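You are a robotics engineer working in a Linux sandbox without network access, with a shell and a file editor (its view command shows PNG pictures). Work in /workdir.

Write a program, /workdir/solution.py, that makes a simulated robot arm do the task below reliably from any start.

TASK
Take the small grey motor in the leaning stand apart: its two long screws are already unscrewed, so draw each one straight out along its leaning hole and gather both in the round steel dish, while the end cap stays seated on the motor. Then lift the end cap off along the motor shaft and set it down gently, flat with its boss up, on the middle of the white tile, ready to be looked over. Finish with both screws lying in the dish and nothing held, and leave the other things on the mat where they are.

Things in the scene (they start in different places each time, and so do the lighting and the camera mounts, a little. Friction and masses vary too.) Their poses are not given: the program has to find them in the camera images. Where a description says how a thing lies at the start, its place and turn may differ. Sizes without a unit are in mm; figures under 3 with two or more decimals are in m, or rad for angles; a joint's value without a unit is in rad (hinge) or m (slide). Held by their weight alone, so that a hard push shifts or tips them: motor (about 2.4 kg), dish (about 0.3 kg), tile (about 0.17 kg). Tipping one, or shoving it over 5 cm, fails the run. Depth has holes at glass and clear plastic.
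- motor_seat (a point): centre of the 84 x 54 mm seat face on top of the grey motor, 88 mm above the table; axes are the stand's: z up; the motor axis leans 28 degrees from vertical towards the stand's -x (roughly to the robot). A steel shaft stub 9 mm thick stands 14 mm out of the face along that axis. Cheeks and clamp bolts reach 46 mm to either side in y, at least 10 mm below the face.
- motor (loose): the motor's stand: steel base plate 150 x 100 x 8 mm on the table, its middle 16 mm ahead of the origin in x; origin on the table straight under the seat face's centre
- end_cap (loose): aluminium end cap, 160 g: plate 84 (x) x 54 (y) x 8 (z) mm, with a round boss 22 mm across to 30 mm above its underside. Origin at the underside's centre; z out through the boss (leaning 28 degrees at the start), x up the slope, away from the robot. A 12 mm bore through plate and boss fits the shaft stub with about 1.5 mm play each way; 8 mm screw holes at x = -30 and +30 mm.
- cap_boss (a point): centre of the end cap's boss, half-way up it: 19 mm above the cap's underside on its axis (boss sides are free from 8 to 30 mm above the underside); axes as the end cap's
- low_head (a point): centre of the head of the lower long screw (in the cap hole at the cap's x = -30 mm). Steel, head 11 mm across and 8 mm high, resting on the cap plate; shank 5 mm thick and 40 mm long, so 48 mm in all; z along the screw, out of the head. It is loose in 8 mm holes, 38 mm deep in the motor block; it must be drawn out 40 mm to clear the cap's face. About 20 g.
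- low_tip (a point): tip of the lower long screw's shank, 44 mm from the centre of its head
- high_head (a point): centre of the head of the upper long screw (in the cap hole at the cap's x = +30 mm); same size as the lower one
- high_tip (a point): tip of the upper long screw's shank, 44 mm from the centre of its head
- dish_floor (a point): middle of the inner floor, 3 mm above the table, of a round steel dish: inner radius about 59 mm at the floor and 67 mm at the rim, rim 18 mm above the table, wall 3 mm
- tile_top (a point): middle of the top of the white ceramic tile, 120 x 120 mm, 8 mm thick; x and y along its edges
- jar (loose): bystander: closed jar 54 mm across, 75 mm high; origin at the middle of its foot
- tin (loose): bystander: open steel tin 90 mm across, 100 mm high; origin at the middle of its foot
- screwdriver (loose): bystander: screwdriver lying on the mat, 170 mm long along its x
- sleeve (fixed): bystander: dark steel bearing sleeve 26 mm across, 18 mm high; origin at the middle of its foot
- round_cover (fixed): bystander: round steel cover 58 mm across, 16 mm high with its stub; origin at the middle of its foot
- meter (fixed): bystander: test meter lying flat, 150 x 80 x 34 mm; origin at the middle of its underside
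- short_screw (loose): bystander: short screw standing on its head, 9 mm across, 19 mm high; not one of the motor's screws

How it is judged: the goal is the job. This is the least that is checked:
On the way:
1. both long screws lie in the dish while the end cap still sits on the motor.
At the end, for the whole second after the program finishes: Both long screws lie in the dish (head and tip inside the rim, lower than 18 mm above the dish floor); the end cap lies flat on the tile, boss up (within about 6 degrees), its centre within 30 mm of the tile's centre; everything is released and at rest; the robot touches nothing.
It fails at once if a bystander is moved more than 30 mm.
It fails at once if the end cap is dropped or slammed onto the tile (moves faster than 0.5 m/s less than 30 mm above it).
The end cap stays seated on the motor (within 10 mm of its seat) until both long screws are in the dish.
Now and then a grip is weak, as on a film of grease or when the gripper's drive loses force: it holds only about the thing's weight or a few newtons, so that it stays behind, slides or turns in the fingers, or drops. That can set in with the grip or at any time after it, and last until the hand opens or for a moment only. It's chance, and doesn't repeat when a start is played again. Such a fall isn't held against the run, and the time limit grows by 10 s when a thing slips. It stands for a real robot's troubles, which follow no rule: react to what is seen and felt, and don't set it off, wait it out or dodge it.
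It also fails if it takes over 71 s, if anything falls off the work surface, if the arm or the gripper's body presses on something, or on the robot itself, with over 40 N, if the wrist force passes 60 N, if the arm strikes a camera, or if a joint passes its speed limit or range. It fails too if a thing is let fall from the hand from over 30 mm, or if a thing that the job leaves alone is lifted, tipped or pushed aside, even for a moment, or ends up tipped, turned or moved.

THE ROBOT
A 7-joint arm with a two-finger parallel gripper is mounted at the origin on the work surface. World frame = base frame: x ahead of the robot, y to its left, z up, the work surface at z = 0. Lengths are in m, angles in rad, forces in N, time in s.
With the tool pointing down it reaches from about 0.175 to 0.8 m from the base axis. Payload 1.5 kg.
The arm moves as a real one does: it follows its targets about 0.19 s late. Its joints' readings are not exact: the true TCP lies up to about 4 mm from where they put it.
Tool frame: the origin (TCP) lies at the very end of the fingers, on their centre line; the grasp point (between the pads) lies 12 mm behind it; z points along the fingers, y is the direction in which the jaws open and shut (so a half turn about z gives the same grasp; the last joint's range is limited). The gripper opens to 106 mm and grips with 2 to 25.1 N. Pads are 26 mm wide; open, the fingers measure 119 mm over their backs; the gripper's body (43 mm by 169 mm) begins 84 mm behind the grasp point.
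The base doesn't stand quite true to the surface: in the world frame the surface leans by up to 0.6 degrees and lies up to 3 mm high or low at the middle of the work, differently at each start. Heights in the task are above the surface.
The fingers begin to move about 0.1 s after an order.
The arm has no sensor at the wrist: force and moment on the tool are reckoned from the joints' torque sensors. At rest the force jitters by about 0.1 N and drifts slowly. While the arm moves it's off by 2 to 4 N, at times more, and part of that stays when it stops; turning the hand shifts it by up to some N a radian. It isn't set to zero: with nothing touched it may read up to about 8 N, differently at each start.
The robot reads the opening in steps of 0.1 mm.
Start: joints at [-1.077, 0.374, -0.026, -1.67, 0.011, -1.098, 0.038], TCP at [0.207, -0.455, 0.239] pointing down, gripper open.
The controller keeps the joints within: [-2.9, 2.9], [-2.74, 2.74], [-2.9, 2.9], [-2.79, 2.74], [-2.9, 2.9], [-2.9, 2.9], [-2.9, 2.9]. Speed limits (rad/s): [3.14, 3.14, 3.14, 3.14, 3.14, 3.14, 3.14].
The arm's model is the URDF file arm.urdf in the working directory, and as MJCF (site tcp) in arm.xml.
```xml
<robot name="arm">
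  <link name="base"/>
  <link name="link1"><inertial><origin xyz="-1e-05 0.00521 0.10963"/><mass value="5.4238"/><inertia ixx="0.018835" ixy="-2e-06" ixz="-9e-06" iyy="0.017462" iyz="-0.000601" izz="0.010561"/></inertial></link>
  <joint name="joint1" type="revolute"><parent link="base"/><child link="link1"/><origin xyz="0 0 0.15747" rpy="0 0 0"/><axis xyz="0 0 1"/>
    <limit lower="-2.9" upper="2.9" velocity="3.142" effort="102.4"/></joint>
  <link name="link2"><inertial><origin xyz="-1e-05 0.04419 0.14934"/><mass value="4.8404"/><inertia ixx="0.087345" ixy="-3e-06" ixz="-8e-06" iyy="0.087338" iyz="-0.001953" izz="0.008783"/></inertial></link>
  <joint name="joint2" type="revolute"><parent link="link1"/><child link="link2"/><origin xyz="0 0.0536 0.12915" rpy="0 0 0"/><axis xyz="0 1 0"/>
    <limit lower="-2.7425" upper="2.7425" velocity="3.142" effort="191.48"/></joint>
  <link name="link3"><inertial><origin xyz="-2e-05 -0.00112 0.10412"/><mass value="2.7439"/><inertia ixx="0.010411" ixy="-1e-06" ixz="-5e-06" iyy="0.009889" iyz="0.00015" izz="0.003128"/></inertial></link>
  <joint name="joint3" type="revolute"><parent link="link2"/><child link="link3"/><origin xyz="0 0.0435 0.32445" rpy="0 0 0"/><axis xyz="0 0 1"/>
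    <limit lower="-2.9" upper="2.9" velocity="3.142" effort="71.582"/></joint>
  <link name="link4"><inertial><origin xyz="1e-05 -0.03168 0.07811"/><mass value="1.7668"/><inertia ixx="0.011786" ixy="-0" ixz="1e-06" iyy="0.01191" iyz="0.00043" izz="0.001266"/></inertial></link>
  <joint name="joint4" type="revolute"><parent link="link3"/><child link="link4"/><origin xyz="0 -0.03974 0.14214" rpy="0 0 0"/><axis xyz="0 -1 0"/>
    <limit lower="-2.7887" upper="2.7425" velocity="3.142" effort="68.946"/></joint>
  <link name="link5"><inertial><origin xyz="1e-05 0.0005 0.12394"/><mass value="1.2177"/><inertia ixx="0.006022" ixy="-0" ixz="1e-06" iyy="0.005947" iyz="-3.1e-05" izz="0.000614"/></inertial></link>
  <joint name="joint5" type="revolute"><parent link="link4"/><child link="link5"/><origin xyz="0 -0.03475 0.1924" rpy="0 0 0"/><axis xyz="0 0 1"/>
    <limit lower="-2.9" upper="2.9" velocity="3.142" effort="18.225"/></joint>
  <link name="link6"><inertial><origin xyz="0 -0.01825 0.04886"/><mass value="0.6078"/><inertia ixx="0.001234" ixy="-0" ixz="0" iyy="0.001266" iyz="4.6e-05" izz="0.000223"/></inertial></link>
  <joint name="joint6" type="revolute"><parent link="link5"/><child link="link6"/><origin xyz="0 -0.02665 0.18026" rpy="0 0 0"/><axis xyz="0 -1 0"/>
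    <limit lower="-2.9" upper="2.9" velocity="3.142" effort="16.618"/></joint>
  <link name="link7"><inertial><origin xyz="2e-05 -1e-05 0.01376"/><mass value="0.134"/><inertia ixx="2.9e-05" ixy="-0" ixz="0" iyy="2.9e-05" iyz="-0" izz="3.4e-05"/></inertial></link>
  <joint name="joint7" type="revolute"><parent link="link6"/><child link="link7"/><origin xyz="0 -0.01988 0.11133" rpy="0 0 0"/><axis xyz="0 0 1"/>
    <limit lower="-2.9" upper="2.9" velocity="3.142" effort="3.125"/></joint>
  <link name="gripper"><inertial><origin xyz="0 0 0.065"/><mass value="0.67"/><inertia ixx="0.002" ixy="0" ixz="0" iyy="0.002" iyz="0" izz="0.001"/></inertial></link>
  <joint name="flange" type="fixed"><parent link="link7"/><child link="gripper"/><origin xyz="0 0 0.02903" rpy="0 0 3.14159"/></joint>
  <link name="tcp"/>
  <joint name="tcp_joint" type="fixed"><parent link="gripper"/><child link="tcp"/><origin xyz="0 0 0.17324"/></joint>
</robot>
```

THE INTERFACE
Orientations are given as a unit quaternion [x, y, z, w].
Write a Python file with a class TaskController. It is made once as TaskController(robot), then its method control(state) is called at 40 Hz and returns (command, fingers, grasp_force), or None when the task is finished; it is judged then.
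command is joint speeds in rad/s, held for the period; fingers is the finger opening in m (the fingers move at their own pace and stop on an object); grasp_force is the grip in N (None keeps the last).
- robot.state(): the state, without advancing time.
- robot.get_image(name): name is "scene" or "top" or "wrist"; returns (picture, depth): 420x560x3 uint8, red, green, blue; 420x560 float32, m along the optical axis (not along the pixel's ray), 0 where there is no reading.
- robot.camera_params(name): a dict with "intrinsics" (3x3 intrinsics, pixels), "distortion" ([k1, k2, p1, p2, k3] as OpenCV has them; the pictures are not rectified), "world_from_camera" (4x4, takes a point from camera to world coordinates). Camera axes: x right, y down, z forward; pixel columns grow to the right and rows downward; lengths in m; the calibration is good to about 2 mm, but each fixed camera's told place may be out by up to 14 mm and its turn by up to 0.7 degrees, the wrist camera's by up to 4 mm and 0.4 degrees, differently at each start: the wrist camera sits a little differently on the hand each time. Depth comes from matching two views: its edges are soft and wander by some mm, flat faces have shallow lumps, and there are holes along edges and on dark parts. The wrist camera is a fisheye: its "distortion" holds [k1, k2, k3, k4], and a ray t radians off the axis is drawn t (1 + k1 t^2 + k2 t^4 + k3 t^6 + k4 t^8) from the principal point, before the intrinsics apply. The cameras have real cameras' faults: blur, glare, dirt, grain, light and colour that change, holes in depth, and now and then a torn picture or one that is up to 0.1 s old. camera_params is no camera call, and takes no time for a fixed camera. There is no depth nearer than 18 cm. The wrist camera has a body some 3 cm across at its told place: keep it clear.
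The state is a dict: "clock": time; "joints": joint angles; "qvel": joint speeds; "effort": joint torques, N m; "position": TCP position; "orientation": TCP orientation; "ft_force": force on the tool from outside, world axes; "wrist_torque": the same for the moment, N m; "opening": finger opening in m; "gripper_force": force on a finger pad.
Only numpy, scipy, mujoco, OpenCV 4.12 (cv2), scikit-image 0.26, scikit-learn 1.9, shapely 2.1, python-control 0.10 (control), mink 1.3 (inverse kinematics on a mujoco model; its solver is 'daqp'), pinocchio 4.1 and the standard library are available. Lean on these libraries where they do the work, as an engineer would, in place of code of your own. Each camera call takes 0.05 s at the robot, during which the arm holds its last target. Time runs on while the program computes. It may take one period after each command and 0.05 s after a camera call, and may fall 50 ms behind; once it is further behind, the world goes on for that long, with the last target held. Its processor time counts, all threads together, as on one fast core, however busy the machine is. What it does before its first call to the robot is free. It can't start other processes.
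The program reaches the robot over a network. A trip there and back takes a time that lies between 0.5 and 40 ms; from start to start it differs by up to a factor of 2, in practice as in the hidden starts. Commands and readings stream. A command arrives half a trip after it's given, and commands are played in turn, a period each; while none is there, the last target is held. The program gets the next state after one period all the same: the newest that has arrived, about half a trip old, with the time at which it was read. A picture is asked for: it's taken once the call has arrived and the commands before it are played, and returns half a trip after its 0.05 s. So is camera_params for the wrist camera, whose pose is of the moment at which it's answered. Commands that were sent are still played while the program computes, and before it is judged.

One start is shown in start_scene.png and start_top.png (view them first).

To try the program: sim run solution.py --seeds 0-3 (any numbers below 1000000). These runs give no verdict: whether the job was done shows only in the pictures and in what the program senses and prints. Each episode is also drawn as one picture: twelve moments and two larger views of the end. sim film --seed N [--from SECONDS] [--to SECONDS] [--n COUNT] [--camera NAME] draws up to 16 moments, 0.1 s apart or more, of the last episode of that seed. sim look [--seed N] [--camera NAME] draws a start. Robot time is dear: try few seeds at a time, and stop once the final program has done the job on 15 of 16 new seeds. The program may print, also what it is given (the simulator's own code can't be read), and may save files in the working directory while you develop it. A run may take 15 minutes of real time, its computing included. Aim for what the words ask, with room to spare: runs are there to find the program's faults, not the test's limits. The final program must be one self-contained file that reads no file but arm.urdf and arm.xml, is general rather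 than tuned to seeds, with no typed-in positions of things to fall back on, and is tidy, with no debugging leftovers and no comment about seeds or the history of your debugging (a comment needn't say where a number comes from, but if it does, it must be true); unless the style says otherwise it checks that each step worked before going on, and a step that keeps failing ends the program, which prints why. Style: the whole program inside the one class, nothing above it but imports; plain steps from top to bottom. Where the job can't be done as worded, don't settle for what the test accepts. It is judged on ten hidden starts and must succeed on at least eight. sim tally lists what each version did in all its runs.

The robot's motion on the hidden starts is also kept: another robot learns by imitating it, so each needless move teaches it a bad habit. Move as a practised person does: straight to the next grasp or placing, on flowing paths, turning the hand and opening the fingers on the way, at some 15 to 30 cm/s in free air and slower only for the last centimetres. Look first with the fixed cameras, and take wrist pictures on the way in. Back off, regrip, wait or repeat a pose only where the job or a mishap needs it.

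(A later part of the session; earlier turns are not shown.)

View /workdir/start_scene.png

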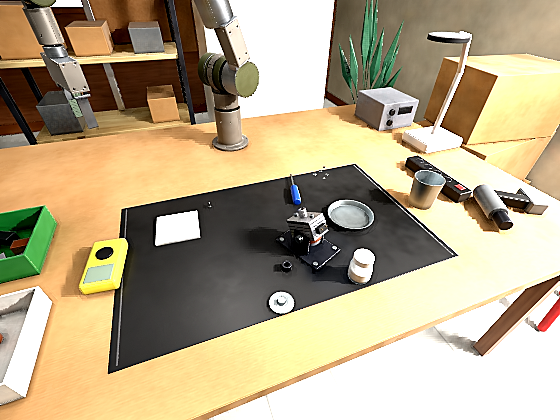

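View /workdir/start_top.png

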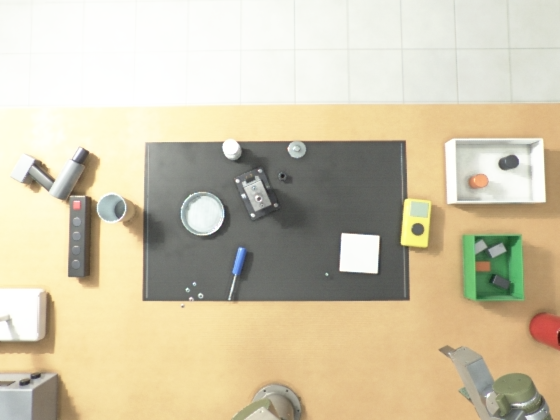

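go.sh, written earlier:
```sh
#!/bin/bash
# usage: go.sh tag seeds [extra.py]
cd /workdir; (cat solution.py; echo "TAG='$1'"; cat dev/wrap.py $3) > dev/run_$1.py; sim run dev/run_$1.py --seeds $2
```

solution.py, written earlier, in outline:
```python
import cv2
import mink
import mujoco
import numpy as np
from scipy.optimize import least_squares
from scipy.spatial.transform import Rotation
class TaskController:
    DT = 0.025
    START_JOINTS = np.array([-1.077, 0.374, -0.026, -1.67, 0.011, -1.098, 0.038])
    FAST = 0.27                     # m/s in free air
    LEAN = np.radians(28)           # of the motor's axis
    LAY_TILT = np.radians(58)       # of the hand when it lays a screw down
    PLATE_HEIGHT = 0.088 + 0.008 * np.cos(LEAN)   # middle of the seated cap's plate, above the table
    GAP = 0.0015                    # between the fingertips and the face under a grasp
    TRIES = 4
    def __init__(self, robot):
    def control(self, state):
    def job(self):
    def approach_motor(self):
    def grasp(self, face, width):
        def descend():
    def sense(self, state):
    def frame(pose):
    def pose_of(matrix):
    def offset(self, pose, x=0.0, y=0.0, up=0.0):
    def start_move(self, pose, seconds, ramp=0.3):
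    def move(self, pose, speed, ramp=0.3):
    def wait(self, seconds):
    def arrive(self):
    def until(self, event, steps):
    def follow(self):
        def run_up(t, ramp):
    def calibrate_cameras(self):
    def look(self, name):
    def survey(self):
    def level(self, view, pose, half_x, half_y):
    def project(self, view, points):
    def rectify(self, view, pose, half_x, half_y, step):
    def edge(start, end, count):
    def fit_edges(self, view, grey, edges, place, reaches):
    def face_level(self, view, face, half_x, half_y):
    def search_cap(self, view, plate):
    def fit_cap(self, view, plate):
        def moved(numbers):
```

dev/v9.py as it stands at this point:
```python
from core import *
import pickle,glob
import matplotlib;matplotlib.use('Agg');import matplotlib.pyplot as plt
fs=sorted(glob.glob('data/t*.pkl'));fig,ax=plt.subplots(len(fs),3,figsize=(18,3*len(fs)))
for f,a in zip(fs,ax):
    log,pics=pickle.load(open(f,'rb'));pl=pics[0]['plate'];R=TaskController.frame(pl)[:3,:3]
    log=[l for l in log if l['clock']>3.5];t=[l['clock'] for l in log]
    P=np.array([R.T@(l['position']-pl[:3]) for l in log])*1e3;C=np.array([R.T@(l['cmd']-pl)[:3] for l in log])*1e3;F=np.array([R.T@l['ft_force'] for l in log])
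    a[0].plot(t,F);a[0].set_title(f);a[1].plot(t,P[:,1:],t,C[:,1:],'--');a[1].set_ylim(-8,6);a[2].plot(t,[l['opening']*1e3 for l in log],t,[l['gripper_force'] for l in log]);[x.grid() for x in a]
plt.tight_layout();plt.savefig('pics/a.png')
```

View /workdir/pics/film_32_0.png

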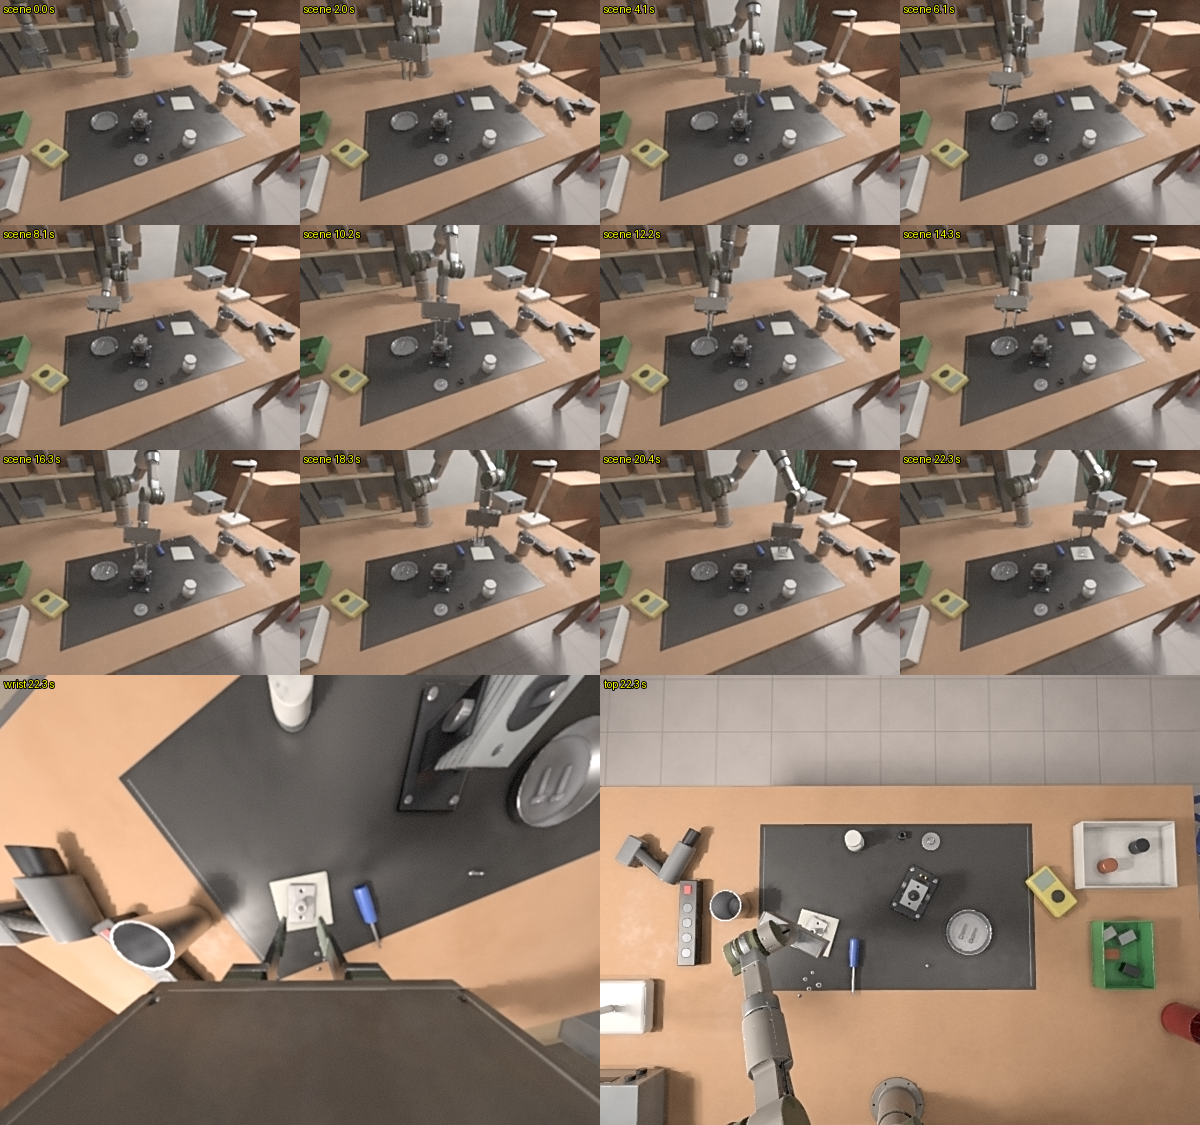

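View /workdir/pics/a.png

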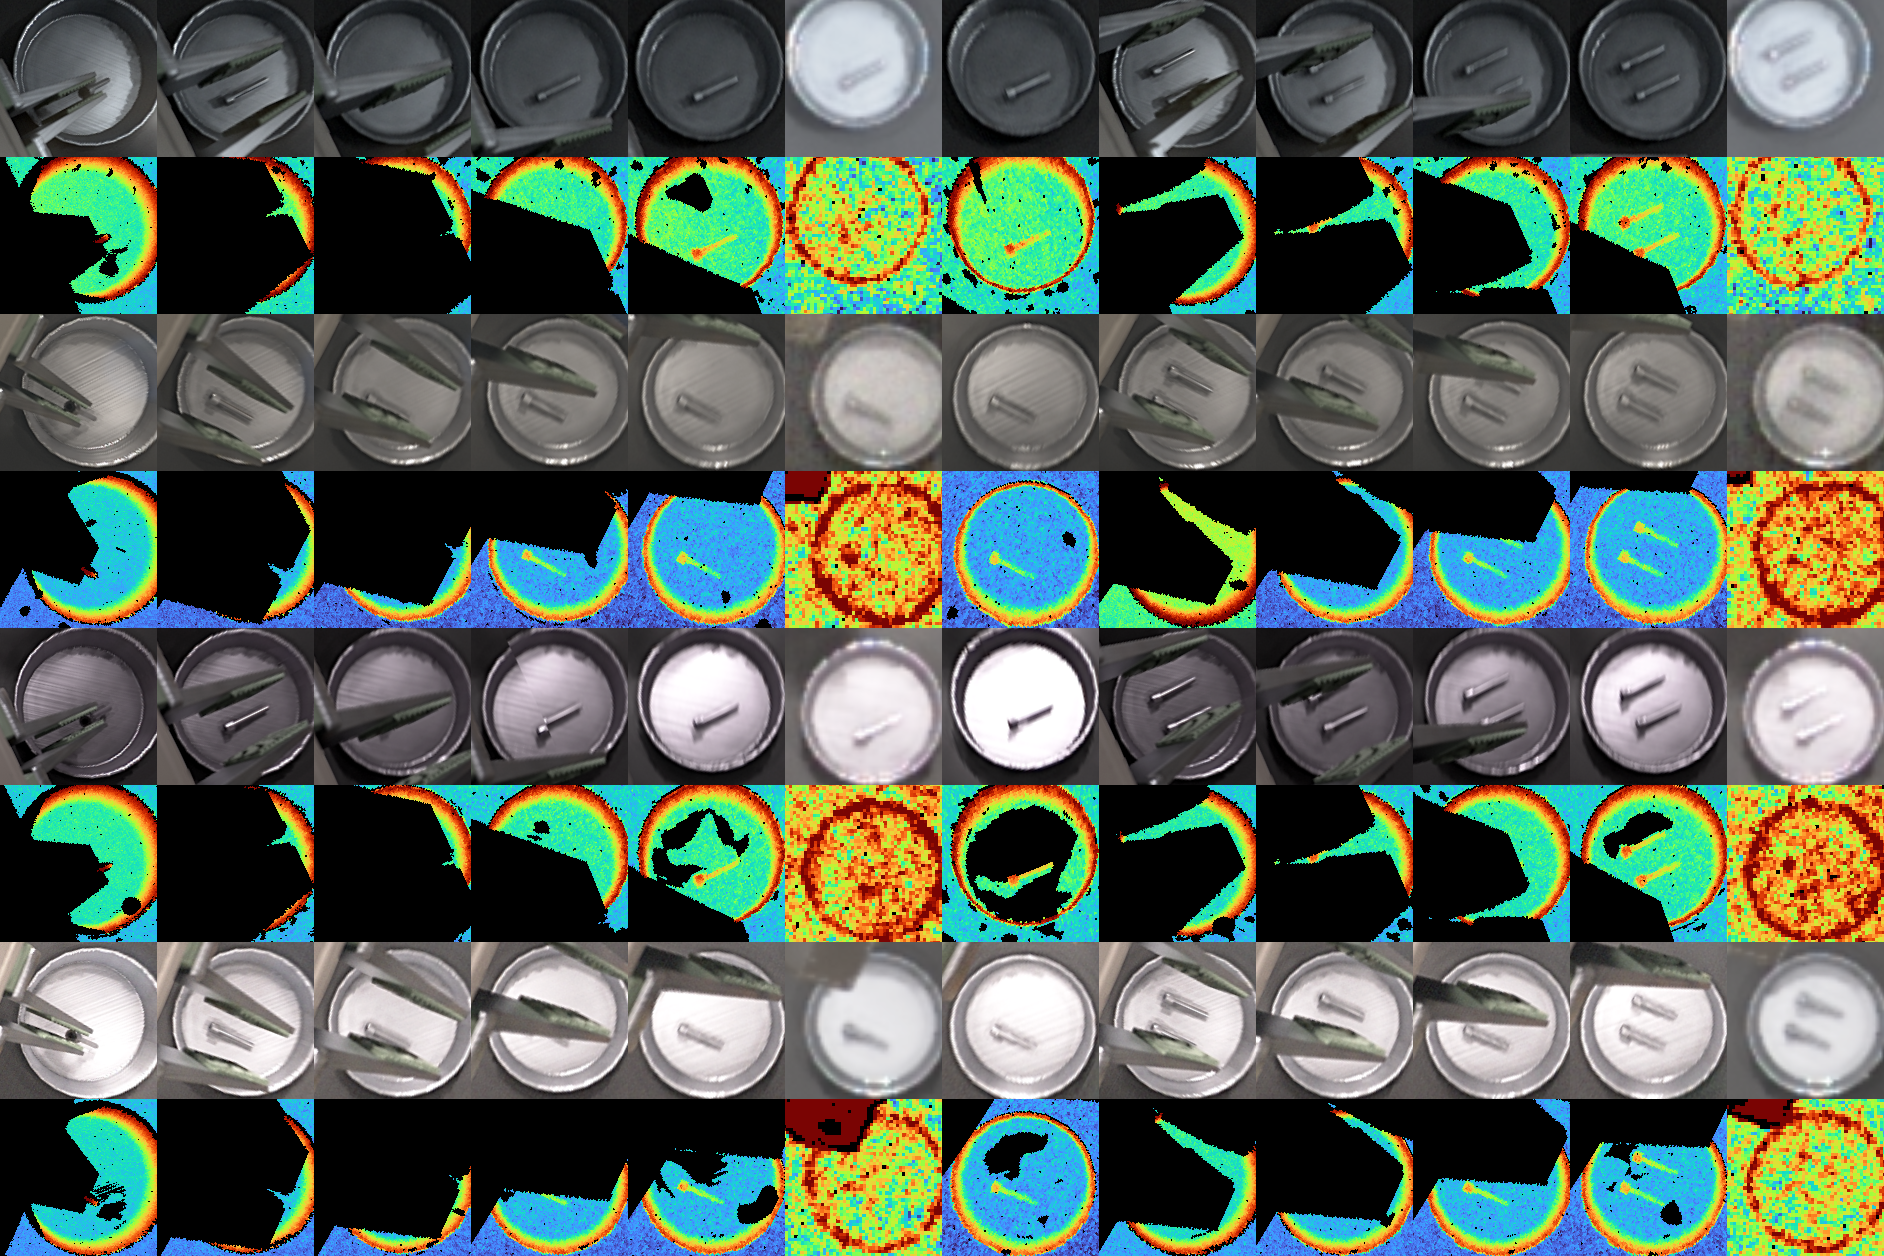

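```bash
cd /workdir; cat > dev/plot.py <<'E'
import numpy as np,pickle,glob,sys
import matplotlib;matplotlib.use('Agg');import matplotlib.pyplot as plt
fs=sys.argv[1:];fig,ax=plt.subplots(len(fs),4,figsize=(20,2.8*len(fs)),squeeze=False)
for f,a in zip(fs,ax):
    log,pics=pickle.load(open(f,'rb'));t=np.array([l['clock'] for l in log]);P=np.array([l['position'] for l in log]);F=np.array([l['ft_force'] for l in log])
    a[0].plot(t,F);a[0].set_title(f);a[1].plot(t[1:],np.linalg.norm(np.diff(P,axis=0),axis=1)/np.maximum(np.diff(t),1e-3),t,P[:,2]);a[2].plot(t,[l['opening']*1e3 for l in log],t,[l['gripper_force'] for l in log]);a[2].set_ylim(-1,48)
    k=t>t[-1]-3.2;a[3].plot(t[k],F[k,2],t[k],P[k,2]*1e3-P[k,2].min()*1e3);a[3].set_ylim(-8,25);[x.grid() for x in a]
plt.tight_layout();plt.savefig('pics/a.png',dpi=95)
E
python dev/plot.py data/n*.pkl; dev/go.sh m 4-11 | grep -v picture
```

View /workdir/pics/a.png

```text
seed 4: ran (23.11 s, 0.07 s of it while the program computed)
  peaks (forces smoothed over 0.04 s; joint_speed as a share of its limit): {'wrist_N': 7.18, 'joint_speed': 0.33}
  printed:
    fingers [1.38 0.41 3.01] 0.9833333333333333
    survey 0.6270317435264587 1.608139157295227 276.0
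    0.8333333333333334 [636.99   2.79  94.13 -12.37   0.49   0.  ]
    0.9722222222222222 [636.02   2.    94.61 -11.51   0.49   0.  ]
    0.9027777777777778 [636.01   2.03  94.7  -11.68   0.49   0.  ]
    screw True 0.009628 4.4083
    at dish 0.009396 7.3333
    screw True 0.009628 10.9083
    at dish 0.00928 13.7333
    cap True 0.020996 17.2583
    touch True [0.77 0.04 1.65] 20.5083
    key 53672
seed 5: ran (23.02 s, 0.15 s of it while the program computed)
  peaks (forces smoothed over 0.04 s; joint_speed as a share of its limit): {'wrist_N': 7.71, 'joint_speed': 0.39}
  printed:
    fingers [3.62 1.3  1.64] 1.0
    survey 0.6592559814453125 1.6453670263290405 332.0
    0.8194444444444444 [659.84  20.16  90.53 -12.53   0.49   0.  ]
    1.0 [659.47  19.84  90.56 -12.95   0.49   0.  ]
    0.9722222222222222 [659.44  19.74  90.75 -12.95   0.49   0.  ]
    screw True 0.009744 4.4583
    at dish 0.009396 7.4083
    screw True 0.009744 10.975
    at dish 0.009396 13.85
    cap True 0.020996 17.3583
    touch True [0.67 0.07 4.02] 20.3667
    key 54135
seed 6: ran (22.44 s, 0.07 s of it while the program computed)
  peaks (forces smoothed over 0.04 s; joint_speed as a share of its limit): {'wrist_N': 21.0, 'joint_speed': 0.46}
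  printed:
    fingers [ 0.91  1.63 -3.19] 1.0
    survey 0.60120689868927 1.5664477348327637 325.0
    0.7083333333333334 [623.4    7.09  91.3    1.14   0.49   0.  ]
    0.6666666666666666 [614.39   6.03  93.3    1.2    0.49   0.  ]
    0.6527777777777778 [614.41   5.31  94.25   0.01   0.49   0.  ]
    touched 3.9083
    screw False 0.001972 4.2833
    at dish 0.000464 6.9083
    touched 10.125
    screw False 0.001972 10.5
    at dish 0.000464 13.15
    cap True 0.020996 16.6917
    touch True [0.64 0.13 3.84] 19.8917
    key 57334
seed 7: ran (23.68 s, 0.06 s of it while the program computed)
  peaks (forces smoothed over 0.04 s; joint_speed as a share of its limit): {'wrist_N': 7.57, 'joint_speed': 0.4}
  printed:
    fingers [ 0.51 -0.82 -1.08] 0.95
    survey 0.6342833042144775 1.7050704956054688 298.0
    0.9444444444444444 [644.82  50.73  94.55 -13.46   0.49   0.  ]
    0.9722222222222222 [644.1   50.93  94.37 -13.45   0.49   0.  ]
    0.9583333333333334 [644.36  50.9   94.44 -13.41   0.49   0.  ]
    screw True 0.009628 4.575
    at dish 0.009164 7.525
    screw True 0.009628 11.0917
    at dish 0.009164 14.0667
    cap True 0.020996 17.575
    touch True [ 0.47 -0.25 -0.55] 21.1
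    key 51650
seed 8: ran (23.29 s, 0.12 s of it while the program computed)
  peaks (forces smoothed over 0.04 s; joint_speed as a share of its limit): {'wrist_N': 8.67, 'joint_speed': 0.51}
  printed:
    fingers [-0.16 -1.09 -1.05] 1.0
    survey 0.6564785242080688 1.6314805746078491 293.0
    1.0 [561.5   19.31  92.35   9.01   0.49   0.  ]
    1.0 [562.82  19.93  89.87   8.54   0.49   0.  ]
    0.9722222222222222 [561.03  19.51  92.24   8.83   0.49   0.  ]
    screw True 0.009628 4.5083
    at dish 0.000464 7.4583
    screw True 0.009628 11.025
    at dish 0.009164 13.975
    cap True 0.020996 17.4917
    touch True [0.56 0.15 2.08] 20.6917
    key 56485
seed 9: ran (24.23 s, 0.12 s of it while the program computed)
  peaks (forces smoothed over 0.04 s; joint_speed as a share of its limit): {'wrist_N': 6.4, 'joint_speed': 0.3}
  printed:
    fingers [ 0.98  2.03 -1.05] 1.0
    survey 0.6079611778259277 1.4657196998596191 341.0
    0.9861111111111112 [652.43   2.71  90.63  10.31   0.49   0.  ]
    1.0 [652.15   2.8   90.63  10.09   0.49   0.  ]
    1.0 [651.78   2.71  89.87  10.27   0.49   0.  ]
    screw True 0.009628 4.4083
    at dish 0.009396 7.3833
    screw True 0.009628 10.9417
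    at dish 0.000464 13.9417
    cap True 0.020996 17.4583
    touch False [ 0.2   0.03 -8.22] 21.5333
    key 55412
seed 10: ran (23.39 s, 0.15 s of it while the program computed)
  peaks (forces smoothed over 0.04 s; joint_speed as a share of its limit): {'wrist_N': 5.99, 'joint_speed': 0.32}
  printed:
    fingers [-1.67 -2.26  1.62] 1.0
    survey 0.5971735119819641 1.6464027166366577 288.0
    0.7916666666666666 [661.89 -17.95  90.75 -16.54   0.49   0.  ]
    1.0 [656.63 -21.83  93.42 -17.61   0.49   0.  ]
    1.0 [655.75 -22.75  93.22 -17.3    0.49   0.  ]
    screw True 0.009744 4.4083
    at dish 0.009396 7.4083
    screw True 0.009628 10.9833
    at dish 0.00928 13.8833
    cap True 0.020996 17.4083
    touch True [0.53 0.12 2.86] 20.7333
    key 57629
seed 11: ran (23.12 s, 0.07 s of it while the program computed)
  peaks (forces smoothed over 0.04 s; joint_speed as a share of its limit): {'wrist_N': 8.95, 'joint_speed': 0.43}
  printed:
    fingers [-2.19  1.55  0.89] 0.9833333333333333
    survey 0.6417362093925476 1.462104082107544 299.0
    0.9444444444444444 [564.28 -54.37  88.87 -20.27   0.49   0.  ]
    0.9305555555555556 [564.15 -54.13  89.02 -20.9    0.49   0.  ]
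    0.9027777777777778 [564.7  -54.    88.37 -20.87   0.49   0.  ]
    screw True 0.009744 4.0833
    at dish 0.009512 7.1333
    screw True 0.009744 10.7
    at dish 0.009512 13.775
    cap True 0.020996 17.2833
    touch True [ 0.7  -0.68  2.35] 20.5083
    key 52794
8 run
```

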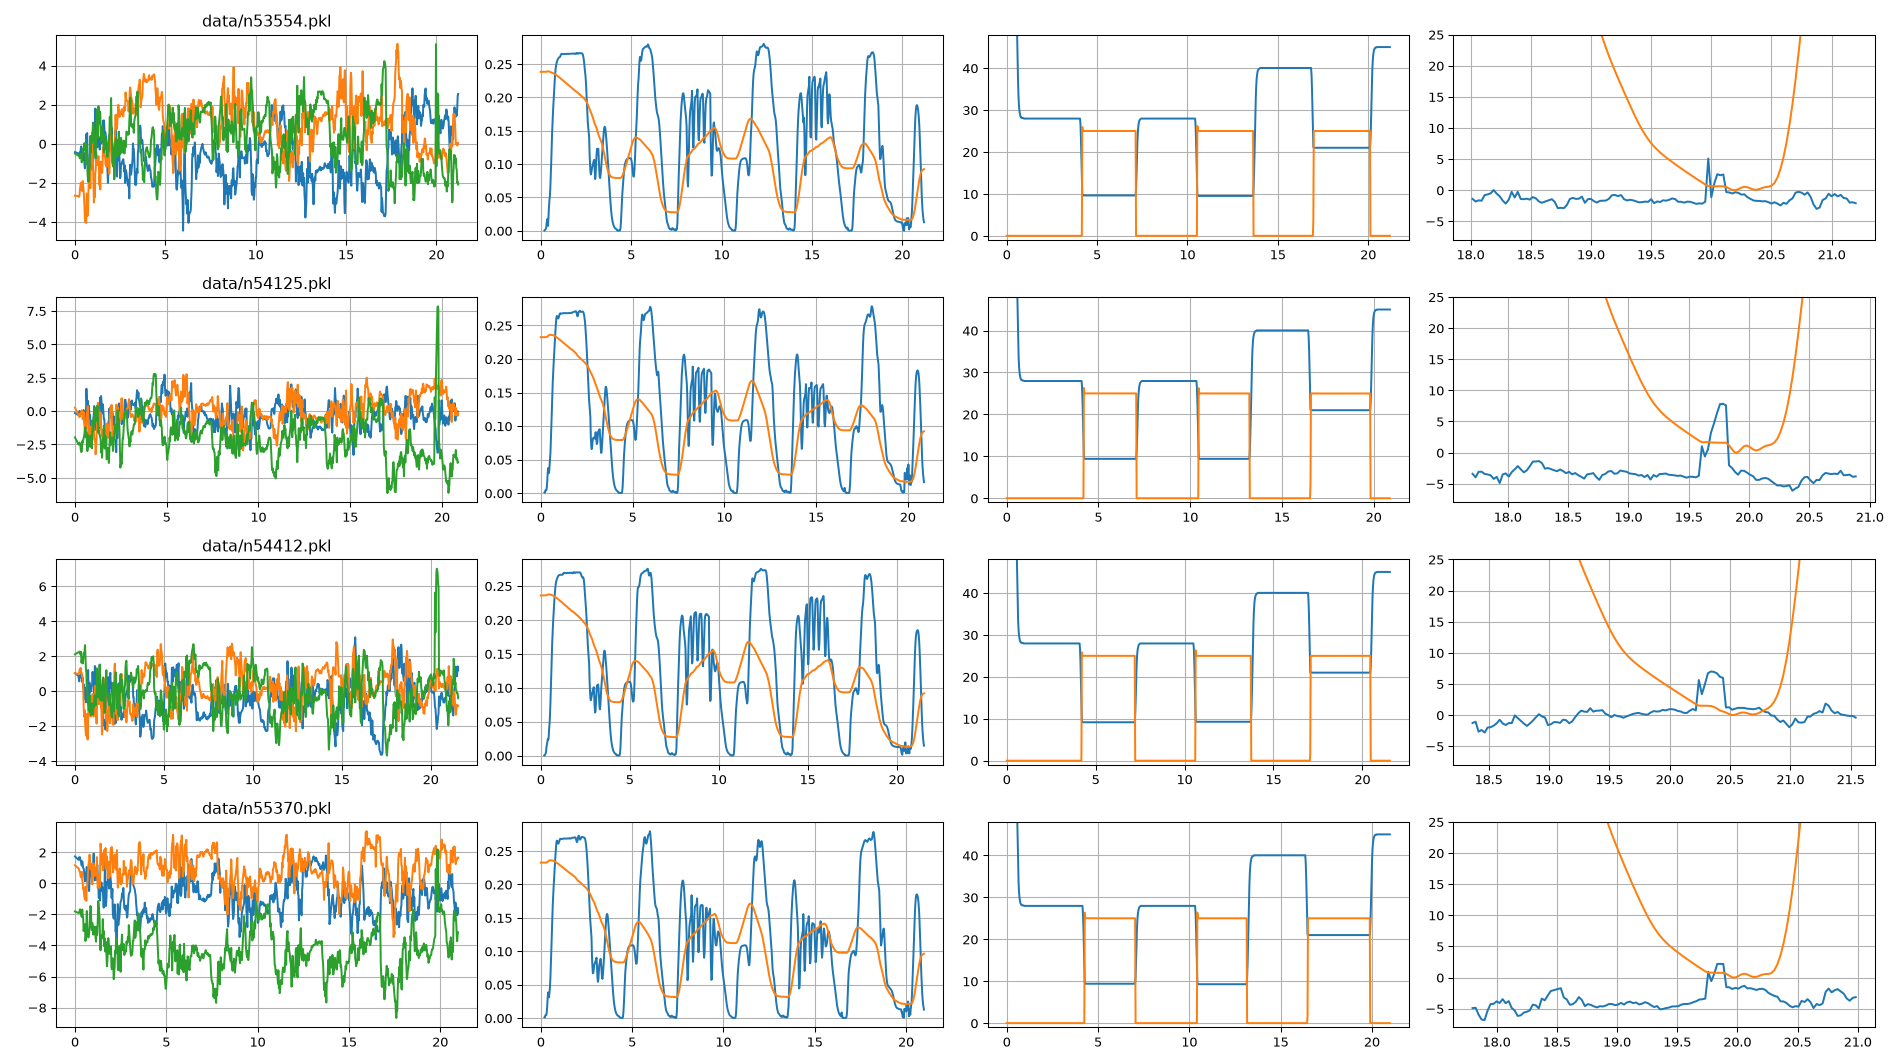

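```bash
cd /workdir; python dev/plot.py data/m57334.pkl data/m56485.pkl data/m55412.pkl; ls pics; cat > dev/v11.py <<'E'
import sys;sys.path.insert(0,'.')
from solution import *
import pickle,glob
c=TaskController(None);rows=[]
for f in sys.argv[1:]:
  log,pics=pickle.load(open(f,'rb'));own=pics[-1]['own'];a=[]
  for p in pics[2:5]:
    im,P=c.rectify(p,own['plate'],.07,.06,.0005)
    h=cv2.applyColorMap(np.clip((np.nan_to_num(P[...,2])+.012)/.035*255,0,255).astype(np.uint8),cv2.COLORMAP_TURBO);h[np.isnan(P[...,2])]=0
    im=np.ascontiguousarray(im.astype(np.uint8)[...,::-1]);cv2.rectangle(im,(56,66),(224,174),(0,0,255));a+=[im,h]
  rows.append(np.hstack(a))
cv2.imwrite('pics/b.png',np.vstack(rows))
E
python dev/v11.py data/m57334.pkl data/m57629.pkl data/n55370.pkl data/n53554.pkl
```

View /workdir/pics/a.png

View /workdir/pics/b.png

```text
a.png
b.png
film_17_0.png
film_24_1.png
film_24_2.png
film_24_3.png
film_24_4.png
film_24_5.png
film_24_6.png
film_24_7.png
film_28_0.png
film_28_1.png
film_28_2.png
film_28_3.png
film_32_0.png
film_32_1.png
film_32_2.png
film_32_3.png
film_40_10.png
film_40_11.png
film_40_4.png
film_40_5.png
film_40_6.png
film_40_7.png
film_40_8.png
film_40_9.png
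look_1.png
look_2.png
look_3.png
```

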